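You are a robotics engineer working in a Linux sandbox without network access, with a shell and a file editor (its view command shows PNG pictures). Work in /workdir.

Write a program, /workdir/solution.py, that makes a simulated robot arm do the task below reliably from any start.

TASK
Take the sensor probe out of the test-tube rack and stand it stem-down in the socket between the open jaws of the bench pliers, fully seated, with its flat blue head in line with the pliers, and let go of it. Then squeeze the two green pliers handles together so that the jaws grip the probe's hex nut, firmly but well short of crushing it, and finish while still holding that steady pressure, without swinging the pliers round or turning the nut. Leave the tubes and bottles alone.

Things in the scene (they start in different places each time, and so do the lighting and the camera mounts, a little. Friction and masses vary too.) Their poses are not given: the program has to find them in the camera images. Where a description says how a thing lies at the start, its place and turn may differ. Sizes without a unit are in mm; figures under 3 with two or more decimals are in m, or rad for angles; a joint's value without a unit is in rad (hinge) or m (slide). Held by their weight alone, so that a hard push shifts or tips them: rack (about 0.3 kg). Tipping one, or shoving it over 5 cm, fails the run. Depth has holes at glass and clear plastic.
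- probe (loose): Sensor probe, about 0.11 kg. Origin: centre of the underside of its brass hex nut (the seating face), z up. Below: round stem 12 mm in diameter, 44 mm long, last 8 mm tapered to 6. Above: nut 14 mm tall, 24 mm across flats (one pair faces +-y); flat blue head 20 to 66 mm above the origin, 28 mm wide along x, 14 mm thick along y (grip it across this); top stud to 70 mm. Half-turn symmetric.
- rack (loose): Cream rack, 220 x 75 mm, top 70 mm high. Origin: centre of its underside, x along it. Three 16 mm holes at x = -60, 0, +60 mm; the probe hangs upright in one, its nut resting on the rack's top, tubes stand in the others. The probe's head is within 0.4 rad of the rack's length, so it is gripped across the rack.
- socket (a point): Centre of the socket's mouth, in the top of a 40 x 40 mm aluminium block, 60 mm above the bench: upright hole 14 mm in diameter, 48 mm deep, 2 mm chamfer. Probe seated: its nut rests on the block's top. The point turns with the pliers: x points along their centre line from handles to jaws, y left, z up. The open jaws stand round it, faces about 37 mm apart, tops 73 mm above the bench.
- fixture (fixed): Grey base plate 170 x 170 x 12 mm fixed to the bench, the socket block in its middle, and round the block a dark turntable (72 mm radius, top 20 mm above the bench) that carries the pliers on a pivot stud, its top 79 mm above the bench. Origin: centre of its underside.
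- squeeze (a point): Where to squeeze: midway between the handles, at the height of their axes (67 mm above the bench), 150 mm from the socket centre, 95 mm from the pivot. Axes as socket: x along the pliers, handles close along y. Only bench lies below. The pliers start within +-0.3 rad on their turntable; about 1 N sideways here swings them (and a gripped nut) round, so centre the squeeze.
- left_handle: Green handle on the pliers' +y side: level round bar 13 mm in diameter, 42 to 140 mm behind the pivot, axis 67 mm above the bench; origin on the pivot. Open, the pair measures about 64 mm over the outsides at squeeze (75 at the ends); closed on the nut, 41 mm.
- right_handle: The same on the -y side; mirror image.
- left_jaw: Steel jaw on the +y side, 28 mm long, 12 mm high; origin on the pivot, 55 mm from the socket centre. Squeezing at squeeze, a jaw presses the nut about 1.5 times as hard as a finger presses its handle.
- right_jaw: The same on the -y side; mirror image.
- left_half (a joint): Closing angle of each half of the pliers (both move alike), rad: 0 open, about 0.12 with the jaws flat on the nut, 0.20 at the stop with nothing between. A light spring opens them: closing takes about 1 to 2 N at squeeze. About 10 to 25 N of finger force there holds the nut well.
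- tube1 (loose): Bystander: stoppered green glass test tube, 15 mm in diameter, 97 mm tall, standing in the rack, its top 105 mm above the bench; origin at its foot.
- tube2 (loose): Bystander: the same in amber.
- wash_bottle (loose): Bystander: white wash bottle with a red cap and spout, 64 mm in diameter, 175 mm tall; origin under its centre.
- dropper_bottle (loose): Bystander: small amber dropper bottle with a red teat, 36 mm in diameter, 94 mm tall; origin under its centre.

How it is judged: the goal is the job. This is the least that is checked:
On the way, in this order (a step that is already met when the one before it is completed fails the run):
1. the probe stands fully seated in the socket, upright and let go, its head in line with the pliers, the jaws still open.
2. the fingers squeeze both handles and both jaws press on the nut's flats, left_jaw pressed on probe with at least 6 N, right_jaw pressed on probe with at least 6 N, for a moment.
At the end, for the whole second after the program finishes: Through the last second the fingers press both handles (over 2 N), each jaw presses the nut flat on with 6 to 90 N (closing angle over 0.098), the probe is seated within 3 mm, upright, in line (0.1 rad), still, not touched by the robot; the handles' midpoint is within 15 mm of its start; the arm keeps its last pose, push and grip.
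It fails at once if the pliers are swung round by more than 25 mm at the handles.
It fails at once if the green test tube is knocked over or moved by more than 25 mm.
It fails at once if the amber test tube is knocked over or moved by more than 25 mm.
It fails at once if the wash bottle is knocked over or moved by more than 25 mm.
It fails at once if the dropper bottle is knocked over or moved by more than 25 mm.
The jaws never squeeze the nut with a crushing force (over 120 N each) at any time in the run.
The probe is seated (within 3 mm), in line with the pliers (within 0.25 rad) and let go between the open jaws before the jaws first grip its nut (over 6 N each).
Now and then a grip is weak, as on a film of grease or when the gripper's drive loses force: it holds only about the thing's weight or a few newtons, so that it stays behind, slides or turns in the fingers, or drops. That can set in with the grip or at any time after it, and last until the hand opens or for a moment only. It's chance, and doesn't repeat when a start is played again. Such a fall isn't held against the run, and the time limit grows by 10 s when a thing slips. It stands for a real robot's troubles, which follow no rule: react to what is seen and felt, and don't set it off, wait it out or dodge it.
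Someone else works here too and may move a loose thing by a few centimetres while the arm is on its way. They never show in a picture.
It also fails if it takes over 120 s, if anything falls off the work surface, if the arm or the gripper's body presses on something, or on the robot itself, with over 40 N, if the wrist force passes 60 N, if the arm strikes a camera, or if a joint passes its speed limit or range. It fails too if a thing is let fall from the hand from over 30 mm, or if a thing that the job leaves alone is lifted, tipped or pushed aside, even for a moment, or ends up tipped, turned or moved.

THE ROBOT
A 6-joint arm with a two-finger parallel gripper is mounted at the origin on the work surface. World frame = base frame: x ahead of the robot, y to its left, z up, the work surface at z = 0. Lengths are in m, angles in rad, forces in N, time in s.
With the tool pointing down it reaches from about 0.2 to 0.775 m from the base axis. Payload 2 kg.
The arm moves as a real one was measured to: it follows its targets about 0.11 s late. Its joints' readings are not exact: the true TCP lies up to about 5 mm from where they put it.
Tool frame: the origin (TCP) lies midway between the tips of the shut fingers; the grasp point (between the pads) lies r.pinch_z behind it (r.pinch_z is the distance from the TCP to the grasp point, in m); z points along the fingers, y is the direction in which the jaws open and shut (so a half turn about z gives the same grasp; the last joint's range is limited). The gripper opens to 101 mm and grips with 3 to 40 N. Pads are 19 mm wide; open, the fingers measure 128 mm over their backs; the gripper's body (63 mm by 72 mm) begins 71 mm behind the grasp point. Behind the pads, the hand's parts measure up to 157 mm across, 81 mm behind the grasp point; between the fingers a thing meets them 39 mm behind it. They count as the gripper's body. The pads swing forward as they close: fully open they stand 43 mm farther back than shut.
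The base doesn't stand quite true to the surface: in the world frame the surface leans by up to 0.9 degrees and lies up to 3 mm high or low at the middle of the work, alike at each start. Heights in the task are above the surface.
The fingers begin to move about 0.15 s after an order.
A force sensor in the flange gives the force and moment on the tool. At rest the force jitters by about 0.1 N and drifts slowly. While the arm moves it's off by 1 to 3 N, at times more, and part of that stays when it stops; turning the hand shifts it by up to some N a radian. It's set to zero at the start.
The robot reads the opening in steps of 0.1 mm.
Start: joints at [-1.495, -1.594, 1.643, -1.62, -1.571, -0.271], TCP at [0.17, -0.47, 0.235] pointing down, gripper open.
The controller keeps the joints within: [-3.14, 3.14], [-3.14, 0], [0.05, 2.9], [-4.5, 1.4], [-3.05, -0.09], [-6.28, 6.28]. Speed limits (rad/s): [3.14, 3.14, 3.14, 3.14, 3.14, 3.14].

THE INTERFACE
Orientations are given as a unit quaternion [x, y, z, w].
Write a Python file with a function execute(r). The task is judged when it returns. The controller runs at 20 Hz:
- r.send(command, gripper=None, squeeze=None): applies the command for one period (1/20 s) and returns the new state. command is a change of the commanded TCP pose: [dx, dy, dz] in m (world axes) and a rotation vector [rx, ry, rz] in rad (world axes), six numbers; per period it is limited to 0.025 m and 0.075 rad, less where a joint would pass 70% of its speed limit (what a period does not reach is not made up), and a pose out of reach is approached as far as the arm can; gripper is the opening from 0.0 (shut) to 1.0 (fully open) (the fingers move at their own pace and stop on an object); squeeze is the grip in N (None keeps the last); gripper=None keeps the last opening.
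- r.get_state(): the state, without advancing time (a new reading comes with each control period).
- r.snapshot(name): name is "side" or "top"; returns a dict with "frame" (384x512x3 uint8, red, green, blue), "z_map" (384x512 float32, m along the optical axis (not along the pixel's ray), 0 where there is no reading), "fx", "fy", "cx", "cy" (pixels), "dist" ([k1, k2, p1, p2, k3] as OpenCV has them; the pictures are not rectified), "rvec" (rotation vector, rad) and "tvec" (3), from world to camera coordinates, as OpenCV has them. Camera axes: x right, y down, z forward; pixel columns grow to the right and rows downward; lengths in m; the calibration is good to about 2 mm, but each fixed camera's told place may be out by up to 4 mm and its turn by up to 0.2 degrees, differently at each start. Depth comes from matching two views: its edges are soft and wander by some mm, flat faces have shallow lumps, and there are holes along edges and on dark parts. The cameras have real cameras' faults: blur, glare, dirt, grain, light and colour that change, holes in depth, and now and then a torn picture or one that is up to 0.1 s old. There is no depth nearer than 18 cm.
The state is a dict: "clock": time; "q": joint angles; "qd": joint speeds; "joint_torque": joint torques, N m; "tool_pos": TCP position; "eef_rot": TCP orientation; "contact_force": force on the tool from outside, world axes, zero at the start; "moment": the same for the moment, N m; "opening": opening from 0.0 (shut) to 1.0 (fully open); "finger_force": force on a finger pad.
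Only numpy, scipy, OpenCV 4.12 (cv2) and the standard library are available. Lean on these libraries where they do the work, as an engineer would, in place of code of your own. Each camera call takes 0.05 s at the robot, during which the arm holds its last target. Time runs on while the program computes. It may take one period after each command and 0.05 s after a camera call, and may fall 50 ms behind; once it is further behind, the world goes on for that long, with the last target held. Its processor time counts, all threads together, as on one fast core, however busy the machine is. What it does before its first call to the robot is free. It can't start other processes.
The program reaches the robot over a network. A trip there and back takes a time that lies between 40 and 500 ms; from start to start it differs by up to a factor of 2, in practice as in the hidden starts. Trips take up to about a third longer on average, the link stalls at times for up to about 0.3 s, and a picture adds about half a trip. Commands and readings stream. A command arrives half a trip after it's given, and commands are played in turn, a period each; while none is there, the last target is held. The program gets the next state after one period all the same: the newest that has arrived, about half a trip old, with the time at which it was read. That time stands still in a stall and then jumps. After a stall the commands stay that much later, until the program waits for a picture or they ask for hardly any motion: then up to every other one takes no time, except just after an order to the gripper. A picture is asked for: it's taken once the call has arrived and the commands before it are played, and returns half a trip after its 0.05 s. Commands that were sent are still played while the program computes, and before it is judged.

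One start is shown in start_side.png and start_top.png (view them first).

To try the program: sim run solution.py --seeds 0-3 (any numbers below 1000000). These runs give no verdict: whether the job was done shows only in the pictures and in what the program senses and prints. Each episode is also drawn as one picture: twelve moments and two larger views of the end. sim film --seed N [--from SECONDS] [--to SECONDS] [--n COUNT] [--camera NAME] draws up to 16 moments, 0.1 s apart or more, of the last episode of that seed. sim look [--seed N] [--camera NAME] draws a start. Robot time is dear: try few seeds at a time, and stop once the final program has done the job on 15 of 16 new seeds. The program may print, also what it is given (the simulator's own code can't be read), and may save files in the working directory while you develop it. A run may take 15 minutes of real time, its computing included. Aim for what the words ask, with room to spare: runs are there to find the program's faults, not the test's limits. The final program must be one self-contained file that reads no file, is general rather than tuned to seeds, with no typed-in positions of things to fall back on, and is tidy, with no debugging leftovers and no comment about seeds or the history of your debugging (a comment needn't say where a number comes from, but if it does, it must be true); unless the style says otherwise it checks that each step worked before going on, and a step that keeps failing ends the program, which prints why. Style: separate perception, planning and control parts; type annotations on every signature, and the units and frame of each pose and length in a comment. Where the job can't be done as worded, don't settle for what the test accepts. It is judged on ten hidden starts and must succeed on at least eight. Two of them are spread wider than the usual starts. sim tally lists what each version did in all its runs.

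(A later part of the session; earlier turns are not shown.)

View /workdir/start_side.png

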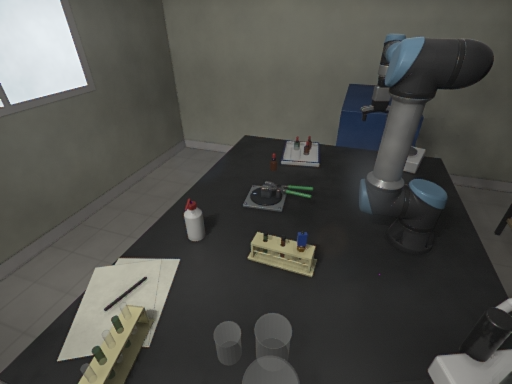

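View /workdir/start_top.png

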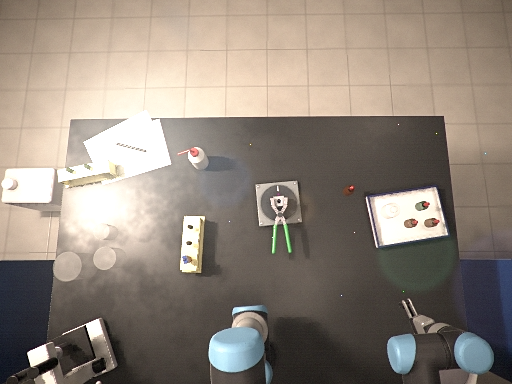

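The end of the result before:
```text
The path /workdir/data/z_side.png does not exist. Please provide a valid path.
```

```bash
cd /workdir; sed -i 's/abs(w\[...,1\])<.35/abs(w[...,1]-.05)<.42/; s/f\[...,2\]>1.3\*f\[...,0\]/f[...,2]>1.2*f[...,0]/' dev/v.py; python3 dev/v.py; python3 -c "
import cv2,numpy as np,pickle
a=[pickle.load(open(f'data/s{i}.pkl','rb'))['top'][0]['frame'][...,::-1] for i in range(4)]
cv2.imwrite('data/m.png',np.vstack([np.hstack(a[i:i+2]) for i in (0,2)]))"
```

View /workdir/data/m.png

View /workdir/data/z_top.png

View /workdir/data/z_side.png

```text
[ 0.51845421 -0.11126232  0.05020962] [0.37808666 0.31067459 0.12213691] [ 0.34624977 -0.04412401  1.34186241]
[ 0.53106416 -0.13969085  0.0529203 ] [0.51013468 0.35774777 0.13105037] [ 0.33106744 -0.0342781   1.36439725]
[ 0.51264504 -0.09008444  0.0569764 ] [0.61703082 0.32188475 0.13145234] [ 0.34072302 -0.01636245  1.3675138 ]
[ 0.54988155 -0.16016166  0.05061122] [0.46776253 0.35754063 0.12362574] [ 0.35397625 -0.03328347  1.36895522]
[ 0.51845421 -0.11126232  0.05020962] [0.37808666 0.31067459 0.12213691] [0.27199974 0.87991238 0.65945617]
[ 0.53106416 -0.13969085  0.0529203 ] [0.51013468 0.35774777 0.13105037] [0.27141666 0.89446695 0.67361237]
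[ 0.51264504 -0.09008444  0.0569764 ] [0.61703082 0.32188475 0.13145234] [0.26699493 0.89719292 0.69498302]
[ 0.54988155 -0.16016166  0.05061122] [0.46776253 0.35754063 0.12362574] [0.25159302 0.90184907 0.65904546]
```

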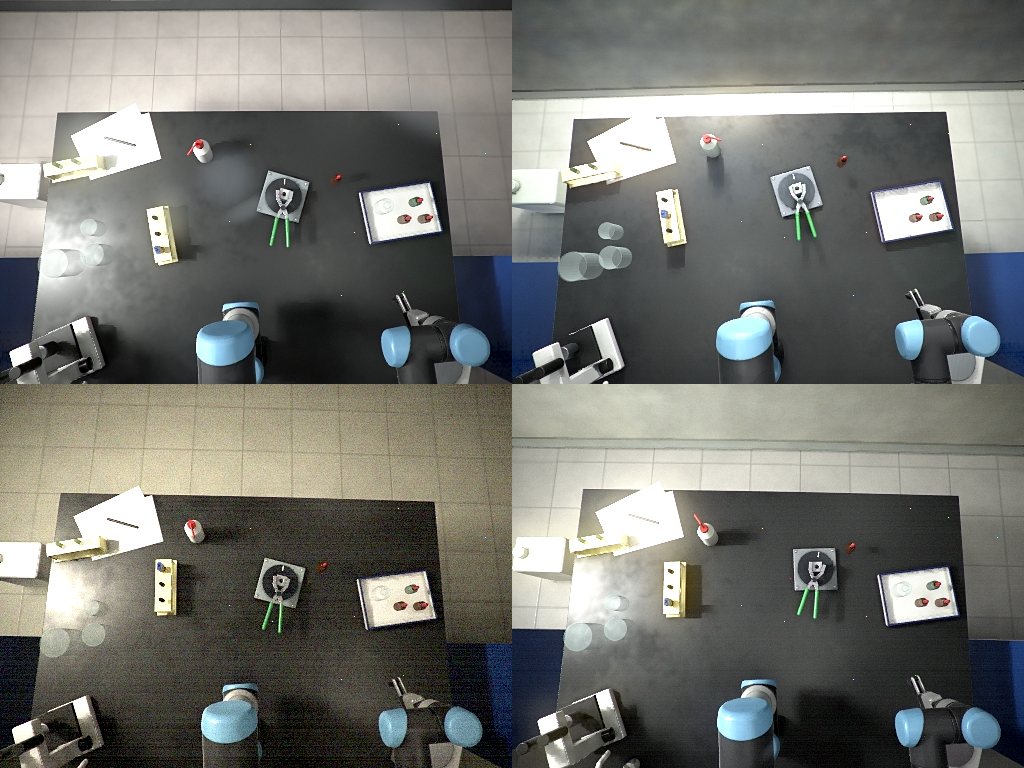

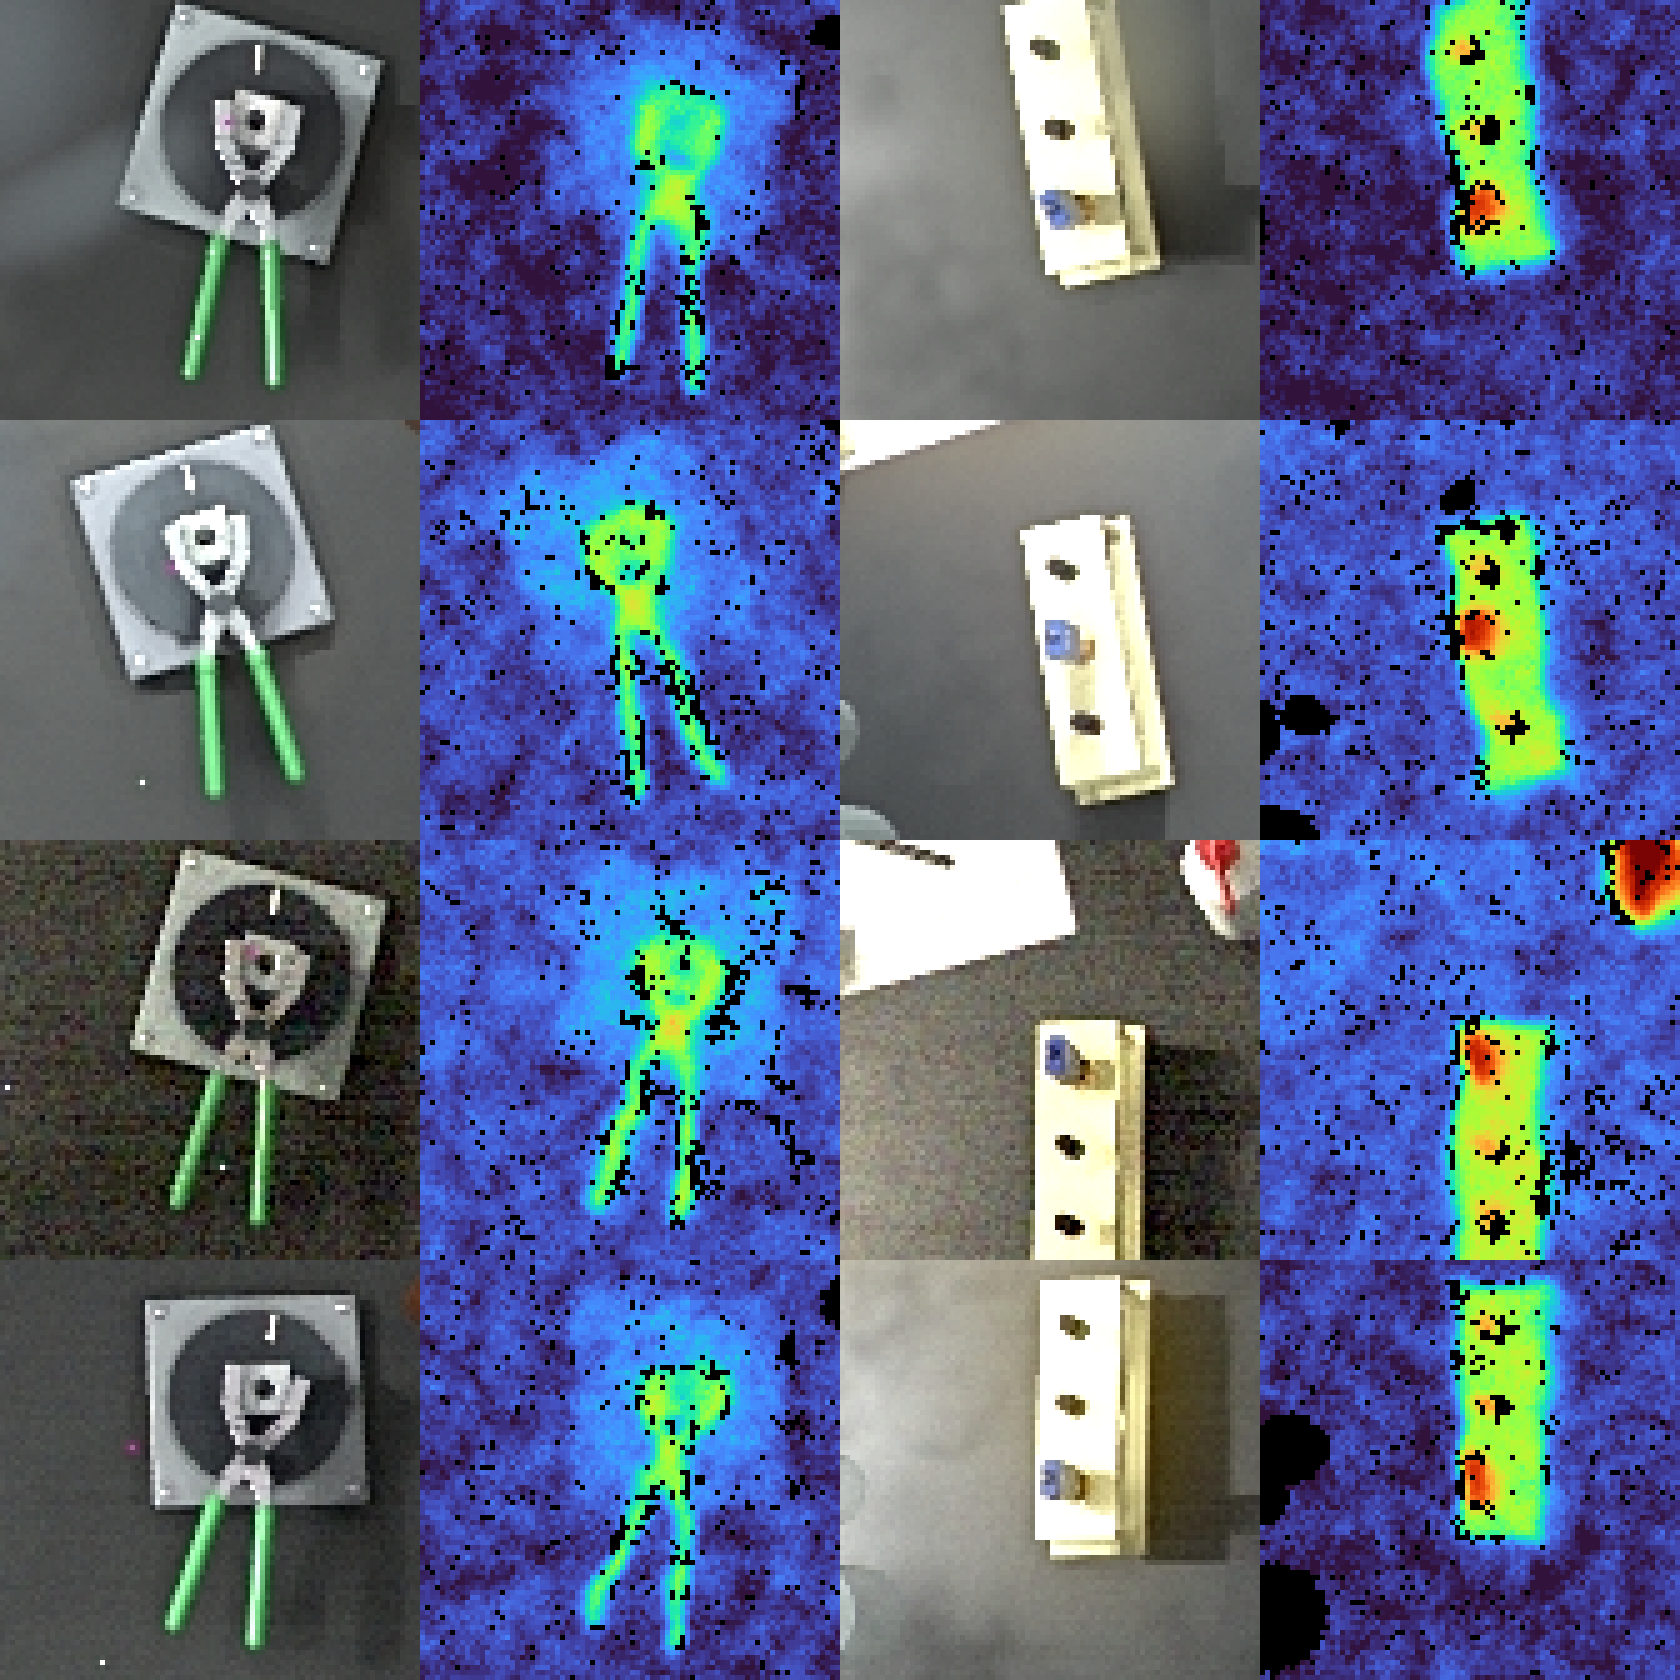

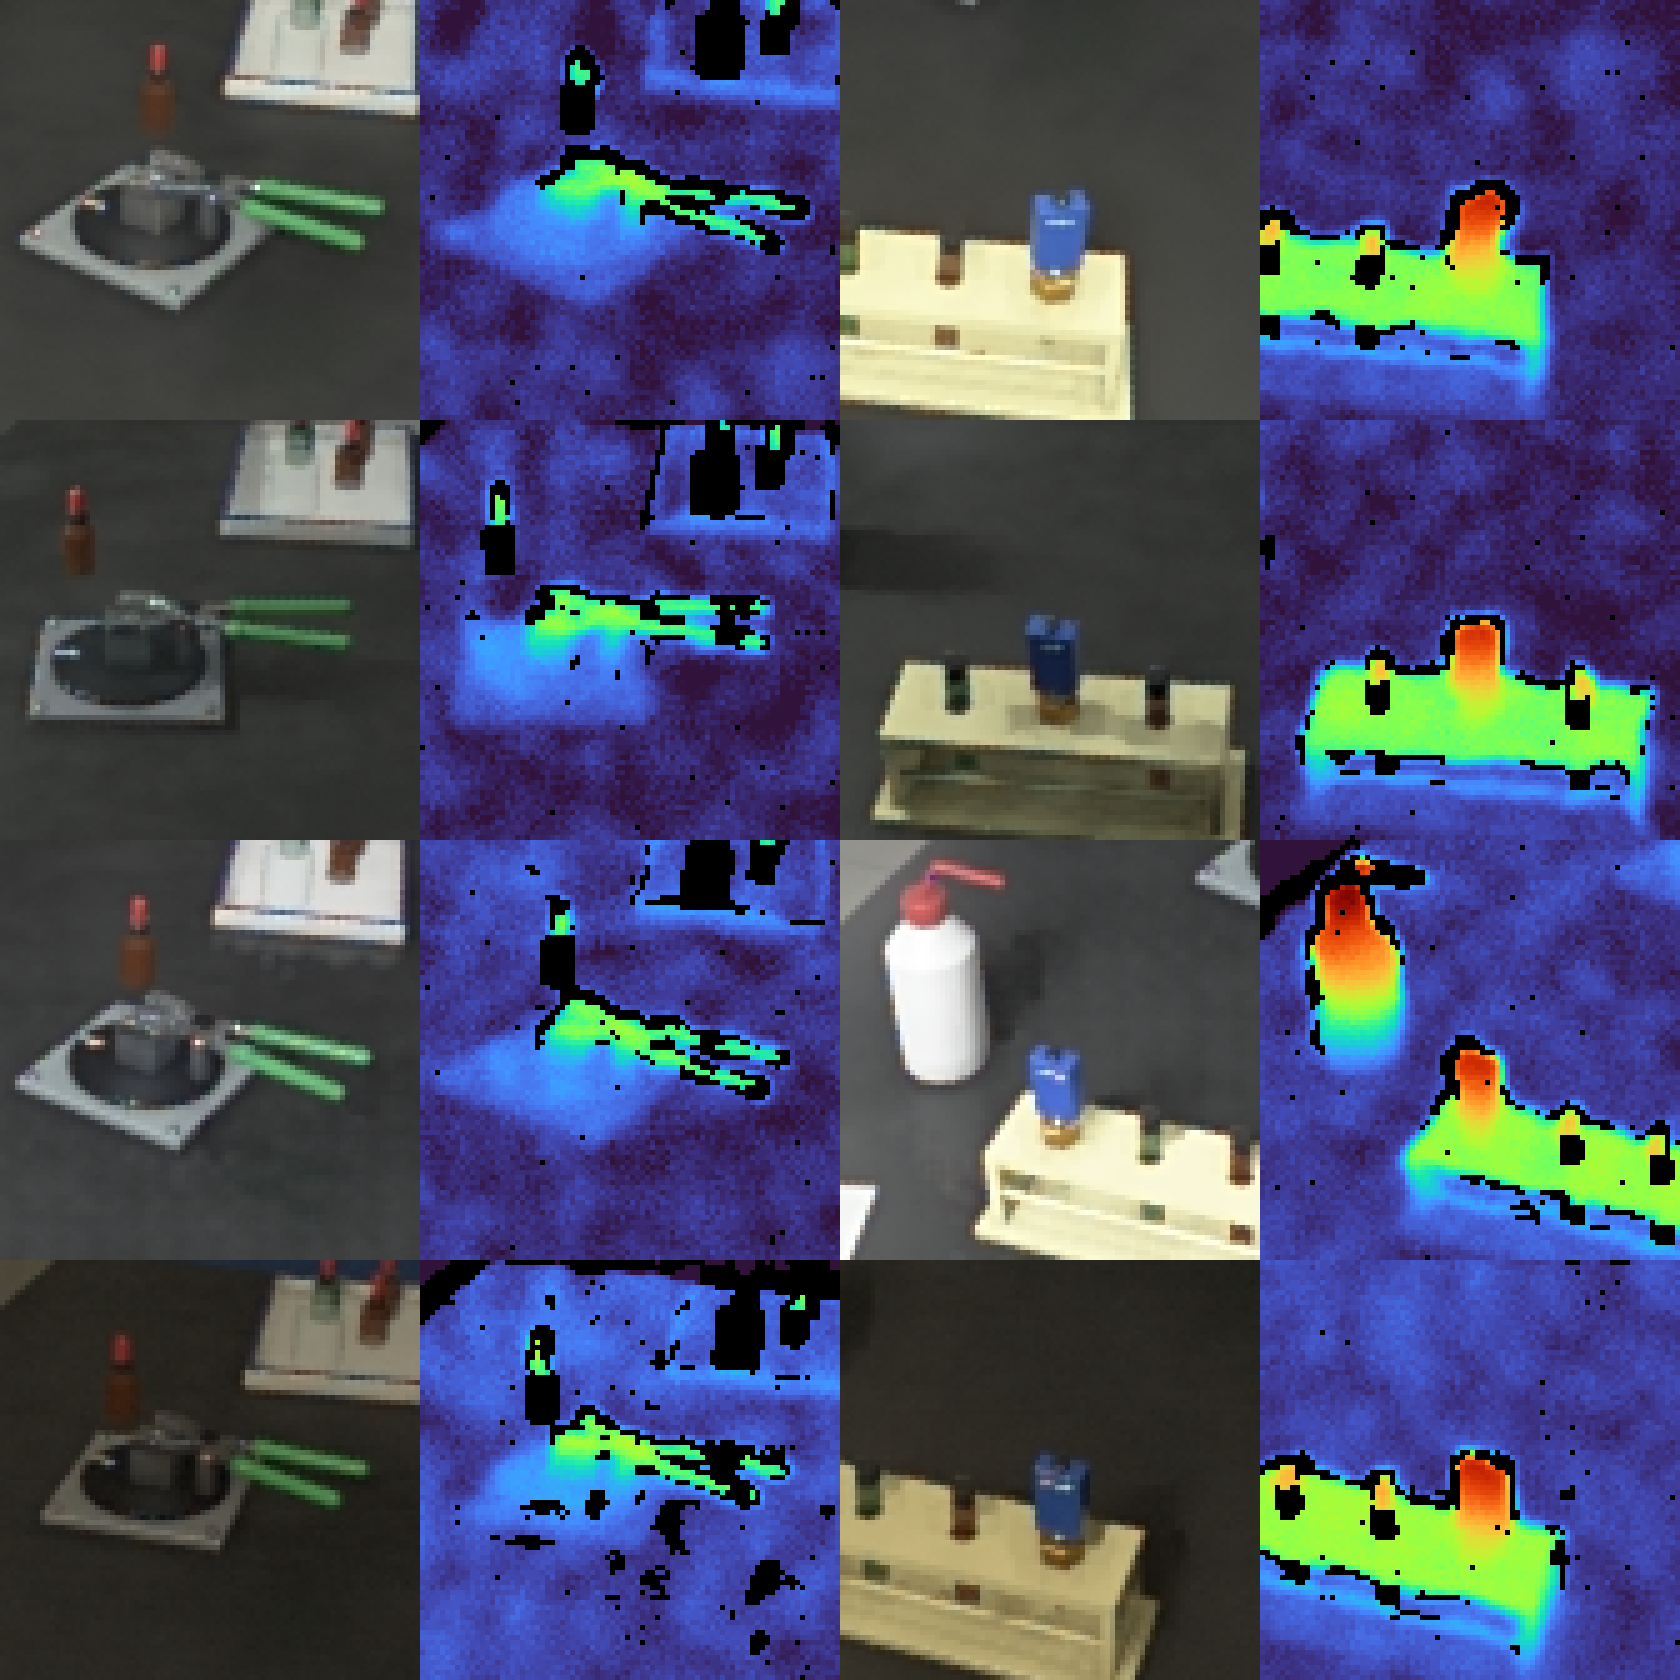

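```bash
cd /workdir; cat > dev/e1.py <<'E'
import numpy as np, pickle, cv2
from scipy.spatial.transform import Rotation as Ro
def K(s): return np.array([[s['fx'],0,s['cx']],[0,s['fy'],s['cy']],[0,0,1]])
def cloud(s):
    u,v=np.meshgrid(np.arange(512.),np.arange(384.))
    n=cv2.undistortPoints(np.stack([u,v],-1).reshape(-1,1,2),K(s),s['dist']).reshape(384,512,2)
    z=s['z_map']
    p=np.dstack([n*z[...,None],z]); R=cv2.Rodrigues(s['rvec'])[0]
    w=(p-s['tvec'])@R; w[z==0]=np.nan
    return w
def down(y): return Ro.from_euler('z',y)*Ro.from_euler('x',np.pi)
def execute(r):
    log=[];shots=[]
    st=r.get_state(); cur=[st['tool_pos'].copy(),Ro.from_quat(st['eef_rot'])]
    def send(c,g=None,sq=None):
        s=r.send(c,g,sq); log.append((cur[0].copy(),g,s))
    def move(p,R,T,g=None):
        d=np.array(p)-cur[0]; w=(R*cur[1].inv()).as_rotvec(); n=int(T*20); t=np.linspace(0,1,n+1); s=np.diff(t**3*(10-15*t+6*t*t))
        for k in s: cur[0]=cur[0]+d*k; send(np.r_[d*k,w*k],g)
        cur[1]=R
        for i in range(8): send(np.zeros(6))
    def snap(tag):
        shots.append((tag,r.snapshot('top'),r.snapshot('side'),r.get_state())); s=r.get_state(); print(tag,s['clock'],(s['tool_pos']-cur[0])*1e3,s['contact_force'],s['opening'])
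    snap('start')
    s=shots[0][2]; w=cloud(s); f=s['frame'].astype(float)
    b=(w[...,0]>.3)&(w[...,0]<.8)&(abs(w[...,1]-.2)<.3)&(f[...,2]>1.5*f[...,0])&(w[...,2]>.09)&(w[...,2]<.15)
    B=np.median(w[b],0)-[0,.007,0]; print(B)
    move([B[0],B[1],.235],down(0),3,0.)
    move([B[0],B[1],.18],down(0),1); snap('shut')
    move([B[0],B[1],.18],down(0),1,.5); snap('half')
    move([B[0],B[1],.18],down(np.pi/2),2,.5); snap('half90')
    move([B[0],B[1],.18],down(np.pi/2),1,0.); snap('shut90')
    move([B[0],B[1],.18],Ro.from_euler('y',.6)*down(0),2,0.); snap('tilt')
    move([B[0],B[1],.18],Ro.from_euler('y',-.7)*down(0),3,0.); snap('tilt-')
    move([.6,-.12,.2],down(0),3,.14); snap('sock')
    pickle.dump((shots,log),open('/workdir/data/e1.pkl','wb'))
E
sim run dev/e1.py --seeds 1; cat > dev/v2.py <<'E'
import pickle,cv2,numpy as np,sys
from v import *
shots,log=pickle.load(open('data/e1.pkl','rb'))
for j,n in((1,'top'),(2,'side')):
    T=[]
    for sh in shots:
        s=sh[j]; uv=proj(s,sh[3]['tool_pos'])[0]; c=(proj(s,sh[3]['tool_pos']+[0,0,.07])[0]).astype(int)
        im=cv2.resize(cv2.getRectSubPix(s['frame'][...,::-1].copy(),(111,111),tuple(map(float,c))),None,fx=4,fy=4,interpolation=cv2.INTER_CUBIC)
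        cv2.circle(im,tuple(((uv-c+55.5)*4).astype(int)),2,(0,0,255),-1); T.append(im)
    cv2.imwrite(f'data/z_{n}.png',np.vstack([np.hstack(T[:4]),np.hstack(T[4:])]))
E
python3 dev/v2.py
```

View /workdir/data/z_top.png

View /workdir/data/z_side.png

```text
seed 1: ran (30.48 s)
  peaks (forces smoothed over 0.04 s; joint_speed as a share of its limit): {'wrist_N': 1.76, 'joint_speed': 0.49}
  printed:
    start 0.975 [-0.00225581  0.00624358 -0.00239992] [-0.05535255 -0.05607815 -0.19822974] 1.0
    [0.51014141 0.34932576 0.11222885]
    shut 7.1167 [-9.33641750e+00 -2.24836592e+01  7.81407769e-03] [1.52471038 7.08490978 0.47153534] -0.0
    half 9.6833 [-9.33908893e+00 -2.24952797e+01  3.12407860e-03] [1.62499666 7.14081338 0.53489999] 0.5
    half90 13.4083 [-9.34997387e+00 -2.24843783e+01  6.56592656e-03] [-5.35707792 10.88869434  0.65116842] 0.5
    shut90 16.0833 [-9.32976249e+00 -2.24918519e+01  8.20281078e-04] [-5.22974957 10.94542385  0.68129851] -0.0
    tilt 19.7417 [-9.33543968e+00 -2.24883765e+01 -4.32890502e-04] [ 3.66734861  6.65814691 -4.02251206] -0.0
    tilt- 24.325 [-9.34675648e+00 -2.24855729e+01 -7.49900232e-03] [-1.56482129  8.12038921  3.50211799] -0.0
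    sock 29.0083 [ -9.32914797 -22.49557372   0.02340251] [2.71453743 8.14590049 0.16129958] 0.14047619047619048
seed 1 drawn, picture: /workdir/pics/film_5_1.png
1 run
```

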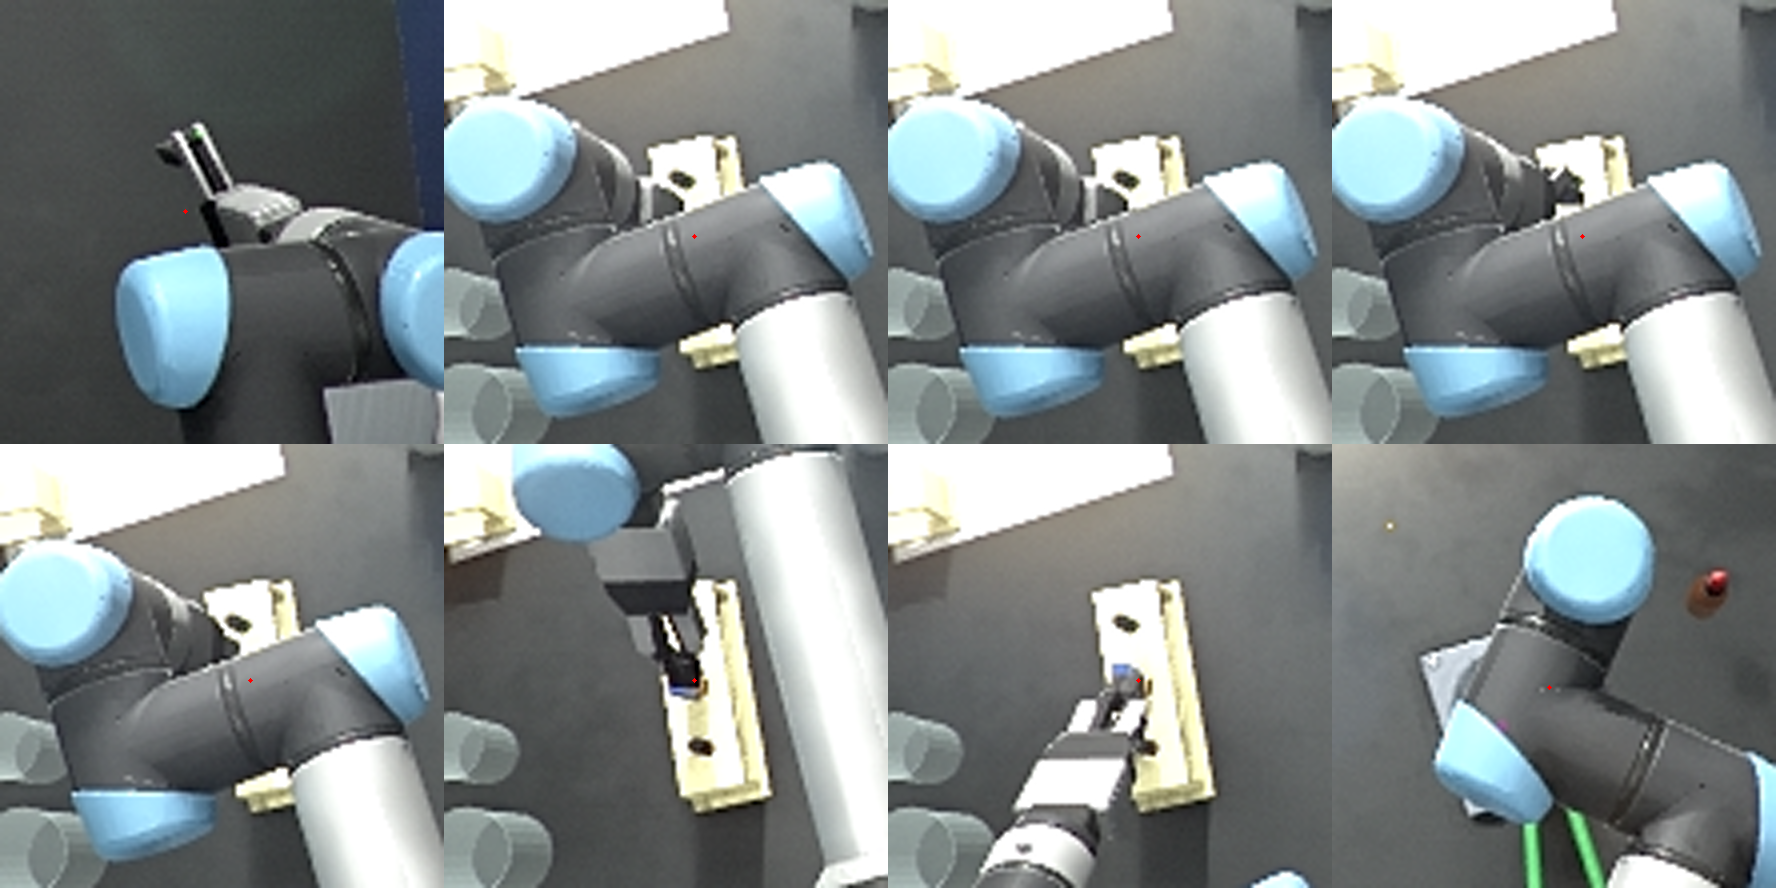

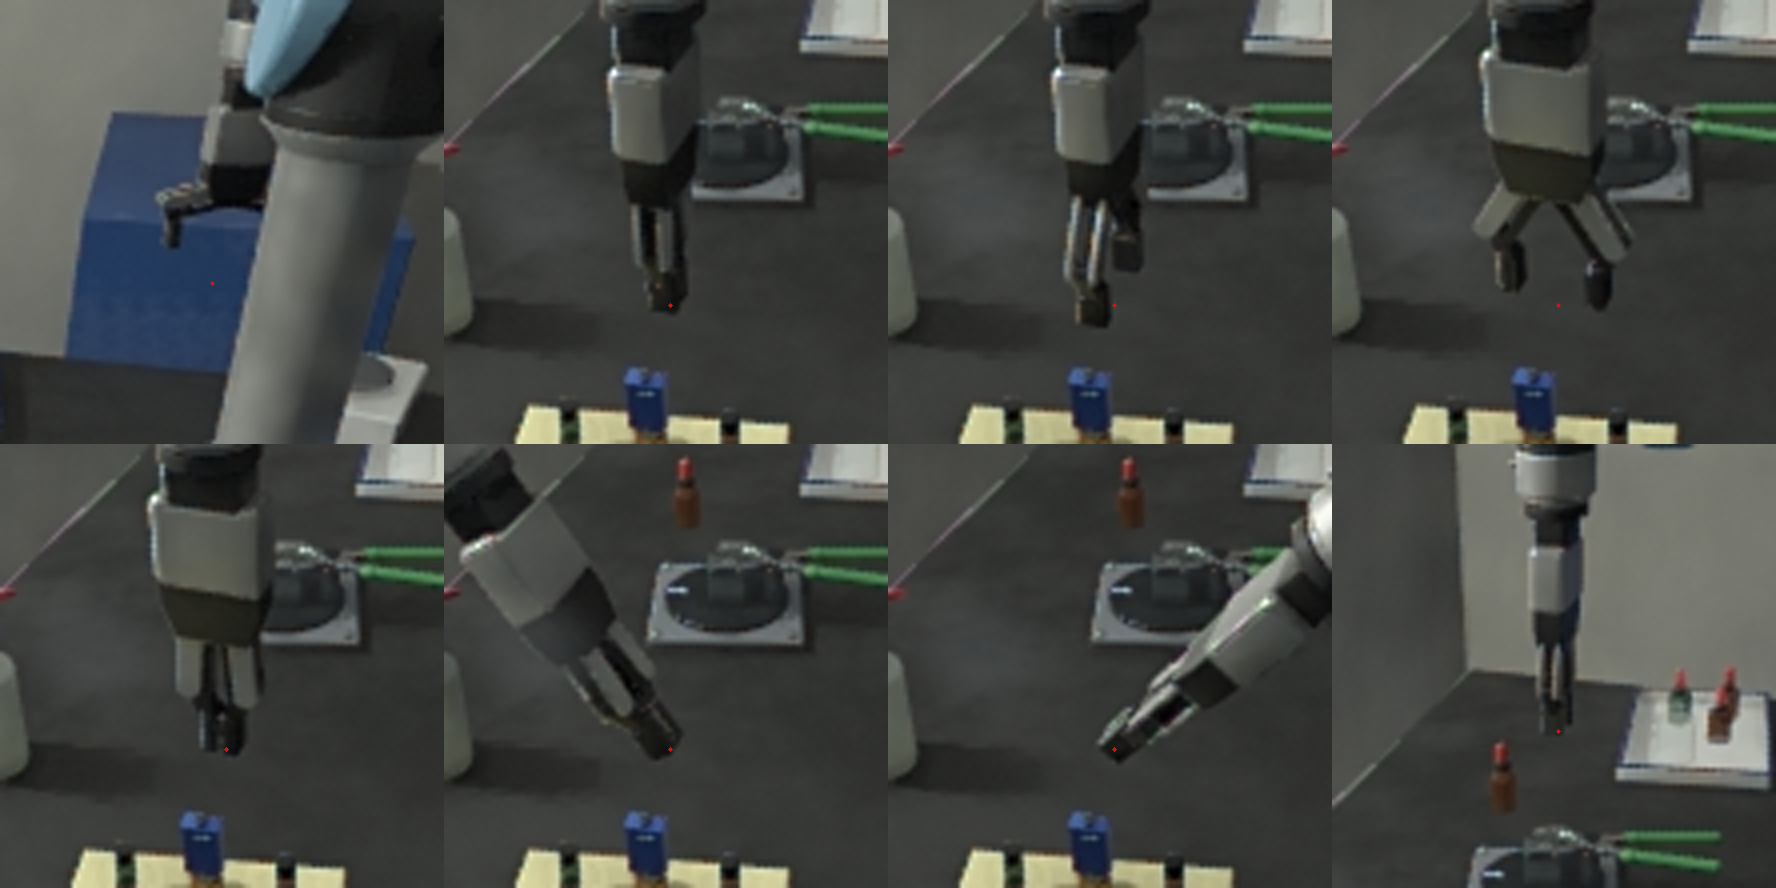

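```bash
cd /workdir; cat > dev/a.py <<'E'
import pickle,cv2,numpy as np,sys
from v import *
from scipy.optimize import least_squares
np.set_printoptions(precision=4,suppress=True,linewidth=170)
shots,log=pickle.load(open('data/e1.pkl','rb'))
def fk(q):
    d=[.1625,0,0,.1333,.0997,.0996];a=[0,-.425,-.3922,0,0,0];al=[np.pi/2,0,0,np.pi/2,-np.pi/2,0];T=np.eye(4)
    for i in range(6):
        c,s,ca,sa=np.cos(q[i]),np.sin(q[i]),np.cos(al[i]),np.sin(al[i])
        T=T@np.array([[c,-s*ca,s*sa,a[i]*c],[s,c*ca,-c*sa,a[i]*s],[0,sa,ca,d[i]],[0,0,0,1]])
    return T
for sh in shots[:3]: print(fk(sh[3]['q'])[:3,3],sh[3]['tool_pos'])
for i,(p,g,s) in enumerate(log[:130]):
    if i<30 and i%2==0 or i>60: print(i,s['clock'],p[2].round(4),g,s['tool_pos'][2].round(4),round(s['opening'],3),s['finger_force'],s['contact_force'],s['moment'])
for k in range(4):
    d=pickle.load(open(f'data/s{k}.pkl','rb'))
    for cam in d:
      for s in d[cam][:2]:
        w=cloud(s).reshape(-1,3); w=w[(w[:,0]>.2)&(w[:,0]<.85)&(abs(w[:,1])<.5)&(abs(w[:,2])<.03)][::5]
        print(k,cam,least_squares(lambda c:c[0]*(w[:,0]-.5)+c[1]*w[:,1]+c[2]-w[:,2],[0,0,0],loss='cauchy',f_scale=.003).x, s['frame'].mean((0,1)))
cv2.imwrite('data/m.png',np.hstack([cv2.resize(shots[i][2]['frame'][:200,100:380,::-1],None,fx=3,fy=3) for i in (1,7)]))
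E
python3 dev/a.py
```

View /workdir/data/m.png

```text
[-0.1692  0.4702  0.4684] [ 0.1699 -0.4702  0.235 ]
[-0.5009 -0.3261  0.4134] [0.5008 0.3268 0.18  ]
[-0.5009 -0.3261  0.4134] [0.5008 0.3268 0.18  ]
0 1.0083 0.235 0.0 0.235 1.0 0.0 [-0.0928 -0.032   0.0115] [-0.0016 -0.001  -0.0009]
2 1.1083 0.235 0.0 0.235 1.0 0.0 [-0.2348  0.214   0.1154] [ 0.0014  0.0025 -0.0024]
4 1.2417 0.235 0.0 0.235 1.0 0.0 [0.0349 0.0144 0.0902] [ 0.0081 -0.0026 -0.0001]
6 1.3333 0.235 0.0 0.235 1.0 0.0 [-0.1019  0.1255  0.0668] [0.0038 0.003  0.0019]
8 1.4667 0.235 0.0 0.235 1.0 0.0 [0.0748 0.1781 0.0654] [ 0.0002 -0.0049 -0.0027]
10 1.5333 0.235 0.0 0.235 1.0 0.0 [-0.1294  0.1488  0.2509] [-0.0099 -0.0069  0.0002]
12 1.575 0.235 0.0 0.235 0.983 0.0 [ 0.222   0.1527 -0.1507] [-0.0283  0.0045  0.0048]
14 1.7833 0.235 0.0 0.2349 0.79 0.0 [-0.7593  0.1318  0.121 ] [-0.0586  0.0332  0.0014]
16 1.8583 0.235 0.0 0.235 0.688 0.0 [-0.7262  0.035   1.2505] [-0.0801  0.0363 -0.0191]
18 1.9833 0.235 0.0 0.2349 0.483 0.0 [-0.2882 -0.5468  0.6729] [-0.1066  0.0385  0.0124]
20 2.0833 0.235 0.0 0.2349 0.331 0.0 [ 1.0095  1.2103 -0.5763] [-0.0807  0.0327  0.0073]
22 2.1167 0.235 0.0 0.2349 0.289 0.0 [-0.3866 -0.261  -0.7068] [-0.1041  0.0321  0.0039]
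24 2.2167 0.235 0.0 0.235 0.163 0.0 [ 1.598  -0.0233 -0.9629] [-0.104   0.0258  0.0099]
26 2.3833 0.235 0.0 0.2351 0.0 0.0 [0.8765 1.4811 0.521 ] [-0.052   0.044   0.0172]
28 2.4833 0.235 0.0 0.2352 -0.0 0.0 [ 1.8875  0.7298 -0.5366] [-0.0772  0.0373  0.0173]
61 4.125 0.235 None 0.2349 -0.0 0.0 [2.1741 6.1127 0.1338] [ 0.0824 -0.032   0.116 ]
62 4.175 0.235 None 0.2349 -0.0 0.0 [2.7099 7.0348 0.3134] [ 0.0888 -0.0266  0.1102]
63 4.2333 0.235 None 0.2349 -0.0 0.0 [ 2.8629  6.4492 -0.7406] [ 0.0755 -0.024   0.1206]
64 4.2833 0.235 None 0.2349 -0.0 0.0 [ 2.0141  7.7453 -0.2205] [ 0.0753 -0.0197  0.1264]
65 4.3417 0.235 None 0.2349 -0.0 0.0 [ 1.7021  7.165  -0.2286] [ 0.0814 -0.0073  0.1263]
66 4.3917 0.235 None 0.235 -0.0 0.0 [ 1.6758  6.9767 -0.0927] [ 0.0597 -0.0098  0.1097]
67 4.4417 0.235 None 0.2349 -0.0 0.0 [ 2.0803  6.302  -0.2923] [0.0454 0.0071 0.1163]
68 4.4583 0.2349 None 0.2349 -0.0 0.0 [ 2.0264  6.2562 -0.1355] [ 0.0392 -0.0109  0.1045]
69 4.4667 0.2345 None 0.2349 -0.0 0.0 [ 2.041   6.49   -0.5904] [ 0.0401 -0.003   0.1068]
70 4.5167 0.2335 None 0.2349 -0.0 0.0 [ 2.4365  6.1541 -0.4667] [0.0316 0.0064 0.1105]
71 4.5667 0.2318 None 0.235 -0.0 0.0 [ 2.2823  6.4089 -0.6553] [0.0287 0.0086 0.1055]
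72 4.6 0.2293 None 0.235 -0.0 0.0 [ 2.356   6.2305 -0.5963] [0.0311 0.0011 0.0982]
73 4.625 0.226 None 0.235 -0.0 0.0 [ 2.2056  6.1258 -0.4383] [0.031  0.0206 0.0993]
74 4.675 0.2221 None 0.235 -0.0 0.0 [ 1.9476  6.0422 -0.5602] [0.0239 0.0189 0.1001]
75 4.725 0.2175 None 0.235 -0.0 0.0 [ 2.0863  6.2078 -0.4768] [0.0158 0.0148 0.1018]
76 4.875 0.2126 None 0.235 -0.0 0.0 [ 2.0957  6.4119 -0.2718] [0.0173 0.0185 0.1117]
77 4.925 0.2075 None 0.2349 -0.0 0.0 [ 1.8777  6.2885 -0.4088] [0.0197 0.0004 0.108 ]
78 4.975 0.2024 None 0.2347 -0.0 0.0 [ 2.0476  5.926  -0.038 ] [0.0249 0.0013 0.0941]
79 5.0417 0.1975 None 0.2336 -0.0 0.0 [2.0085 7.0468 0.7404] [ 0.0161 -0.0094  0.1228]
80 5.0917 0.1929 None 0.232 -0.0 0.0 [2.0359 7.0902 1.0232] [ 0.017  -0.0168  0.1144]
81 5.1417 0.189 None 0.2298 -0.0 0.0 [3.2266 7.1836 1.6042] [ 0.0152 -0.0136  0.1345]
82 5.1583 0.1857 None 0.2289 -0.0 0.0 [2.1891 6.6775 1.4846] [ 0.0106 -0.0169  0.1272]
83 5.2083 0.1832 None 0.2257 -0.0 0.0 [3.0111 7.499  0.7208] [ 0.0173 -0.0152  0.1363]
84 5.2583 0.1815 None 0.2218 -0.0 0.0 [ 2.2551  8.0097 -0.6419] [ 0.0219 -0.0036  0.1279]
85 5.3333 0.1805 None 0.2153 -0.0 0.0 [1.6166 6.979  0.4393] [ 0.0261 -0.0104  0.1289]
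86 5.3833 0.1801 None 0.2107 -0.0 0.0 [ 2.0436  6.557  -0.2625] [ 0.0246 -0.0104  0.1316]
87 5.4333 0.18 None 0.2058 -0.0 0.0 [ 2.1814  6.2237 -0.5005] [0.0149 0.0092 0.1096]
88 5.4833 0.18 None 0.2009 -0.0 0.0 [2.2552 7.529  0.1402] [ 0.0123 -0.0031  0.1294]
89 5.5333 0.18 None 0.1962 -0.0 0.0 [3.3013 7.4982 0.5576] [ 0.0187 -0.0047  0.1245]
90 5.5833 0.18 None 0.1919 -0.0 0.0 [2.2546 6.9352 0.0853] [ 0.015  -0.0046  0.1119]
91 5.6333 0.18 None 0.1882 -0.0 0.0 [2.4581 7.3556 0.3297] [ 0.0204 -0.0191  0.1205]
92 5.6833 0.18 None 0.1852 -0.0 0.0 [ 2.3619  7.5184 -0.1935] [ 0.0154 -0.0041  0.1268]
93 5.7417 0.18 None 0.1827 -0.0 0.0 [2.0711 7.2852 0.5361] [ 0.009  -0.016   0.1241]
94 5.7917 0.18 None 0.1814 -0.0 0.0 [2.3957 6.6437 0.1079] [ 0.0139 -0.0099  0.1168]
95 5.8417 0.18 None 0.1805 -0.0 0.0 [2.6137 6.6337 0.2267] [ 0.0137 -0.0122  0.1132]
96 7.15 0.18 0.5 0.18 -0.0 0.0 [1.8316 7.0115 0.5236] [0.0159 0.0019 0.1169]
97 7.2 0.18 0.5 0.18 -0.0 0.0 [1.6997 6.914  0.4586] [ 0.0176 -0.0012  0.1229]
98 7.25 0.18 0.5 0.18 -0.0 0.0 [1.6028 7.073  0.4291] [ 0.0155 -0.0051  0.1269]
99 7.2917 0.18 0.5 0.18 -0.0 0.0 [1.8468 6.9581 0.4705] [0.0196 0.0022 0.1218]
100 7.3417 0.18 0.5 0.18 -0.0 0.0 [1.812  7.3618 0.3455] [0.0185 0.0007 0.1266]
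101 7.4 0.18 0.5 0.18 -0.0 0.0 [1.9656 7.0838 0.3552] [0.0225 0.0044 0.1208]
102 7.45 0.18 0.5 0.18 -0.0 0.0 [1.9202 7.0021 0.2951] [ 0.0132 -0.0019  0.1139]
103 7.5 0.18 0.5 0.18 -0.0 0.0 [1.7188 7.2151 0.548 ] [0.025  0.0054 0.1207]
104 7.5667 0.18 0.5 0.18 -0.0 0.0 [1.5367 7.1226 0.4036] [ 0.0119 -0.0061  0.1128]
105 7.6167 0.18 0.5 0.18 -0.0 0.0 [1.5885 7.2749 0.2852] [0.0097 0.0108 0.1108]
106 7.6667 0.18 0.5 0.18 0.03 0.0 [1.765  6.9761 0.4206] [0.0186 0.0029 0.1159]
107 7.725 0.18 0.5 0.18 0.102 0.0 [1.8704 7.0422 0.3289] [ 0.0141 -0.0104  0.124 ]
108 7.775 0.18 0.5 0.18 0.165 0.0 [1.8286 7.1343 0.4829] [ 0.0163 -0.0074  0.1079]
109 7.8083 0.18 0.5 0.18 0.207 0.0 [1.9108 7.1211 0.3658] [ 0.0072 -0.0013  0.1144]
110 7.8583 0.18 0.5 0.18 0.27 0.0 [1.9499 6.8664 0.498 ] [0.0094 0.0092 0.1147]
111 7.9083 0.18 0.5 0.18 0.333 0.0 [1.9579 6.9765 0.4563] [0.0074 0.0014 0.126 ]
112 7.9583 0.18 0.5 0.18 0.396 0.0 [1.6846 6.8434 0.2851] [0.0151 0.0085 0.1187]
113 8.0083 0.18 0.5 0.18 0.46 0.0 [1.6789 7.0553 0.6629] [0.0212 0.0036 0.1295]
114 8.0583 0.18 0.5 0.18 0.498 0.0 [1.521  7.2156 0.7757] [ 0.0235 -0.0082  0.1175]
115 8.1167 0.18 0.5 0.18 0.5 0.0 [1.5644 6.9721 0.7369] [0.013  0.0032 0.1258]
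116 8.1667 0.18 None 0.18 0.5 0.0 [1.7604 7.1462 0.5211] [ 0.022  -0.0025  0.1198]
117 8.2167 0.18 None 0.18 0.5 0.0 [1.7577 7.2055 0.3717] [ 0.0249 -0.0108  0.1194]
118 8.25 0.18 None 0.18 0.5 0.0 [1.7861 6.9055 0.4426] [ 0.0158 -0.0111  0.1167]
119 8.3 0.18 None 0.18 0.5 0.0 [1.7803 6.9974 0.6418] [ 0.0142 -0.0036  0.1283]
120 8.35 0.18 None 0.18 0.5 0.0 [1.7905 7.0035 0.5435] [ 0.0152 -0.0077  0.1224]
121 8.4 0.18 None 0.18 0.5 0.0 [1.9255 7.0652 0.6107] [0.0252 0.0019 0.1212]
122 8.45 0.18 None 0.18 0.5 0.0 [1.8604 7.1822 0.4397] [ 0.0204 -0.0122  0.115 ]
123 8.5 0.18 None 0.18 0.5 0.0 [2.0877 7.1264 0.6693] [ 0.0112 -0.0056  0.1154]
124 9.7333 0.18 0.5 0.18 0.5 0.0 [1.7043 7.1098 0.7342] [ 0.0148 -0.0065  0.1078]
125 9.825 0.18 0.5 0.18 0.5 0.0 [1.5957 7.0474 0.6208] [ 0.0088 -0.0066  0.133 ]
126 9.875 0.18 0.5 0.18 0.5 0.0 [1.7145 7.2402 0.767 ] [ 0.0206 -0.003   0.1251]
127 9.925 0.18 0.5 0.18 0.5 0.0 [1.6322 7.099  0.8003] [ 0.0226 -0.0037  0.1204]
128 9.975 0.18 0.5 0.18 0.5 0.0 [1.7411 7.2185 0.618 ] [ 0.0133 -0.0044  0.1224]
129 10.025 0.18 0.5 0.18 0.5 0.0 [1.6144 7.0471 0.5825] [ 0.0111 -0.0082  0.1138]
0 top [ 0.0077  0.0004 -0.0036] [120.8044 121.1104 119.2847]
0 top [ 0.0092 -0.0004 -0.0035] [120.0253 120.3295 118.5009]
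0 side [ 0.0046  0.0001 -0.0046] [117.004  116.6735 108.1779]
0 side [ 0.0054 -0.0004 -0.0043] [119.6273 119.2935 110.6991]
1 top [0.0068 0.0027 0.0037] [118.1416 122.6967 122.2976]
1 top [0.006  0.004  0.0039] [118.4134 122.9722 122.5745]
1 side [ 0.0069 -0.0012 -0.0052] [96.9122 98.9936 94.5831]
1 side [ 0.0073 -0.0011 -0.0049] [96.4869 98.587  94.1834]
2 top [ 0.0095 -0.001   0.006 ] [110.9078 107.4801  93.8405]
2 top [ 0.01   -0.0013  0.0059] [111.9708 108.5234  94.7824]
2 side [ 0.0111 -0.     -0.0024] [126.3617 125.1342 122.3449]
2 side [ 0.0117  0.0008 -0.0027] [125.102  123.8867 121.105 ]
3 top [ 0.0084 -0.0044 -0.0002] [116.4203 118.3668 113.9677]
3 top [ 0.0081 -0.0039 -0.0002] [116.3347 118.2652 113.8748]
3 side [ 0.0097 -0.0049  0.001 ] [73.4308 71.518  62.604 ]
3 side [ 0.0079 -0.005   0.0009] [73.4382 71.523  62.5925]
```

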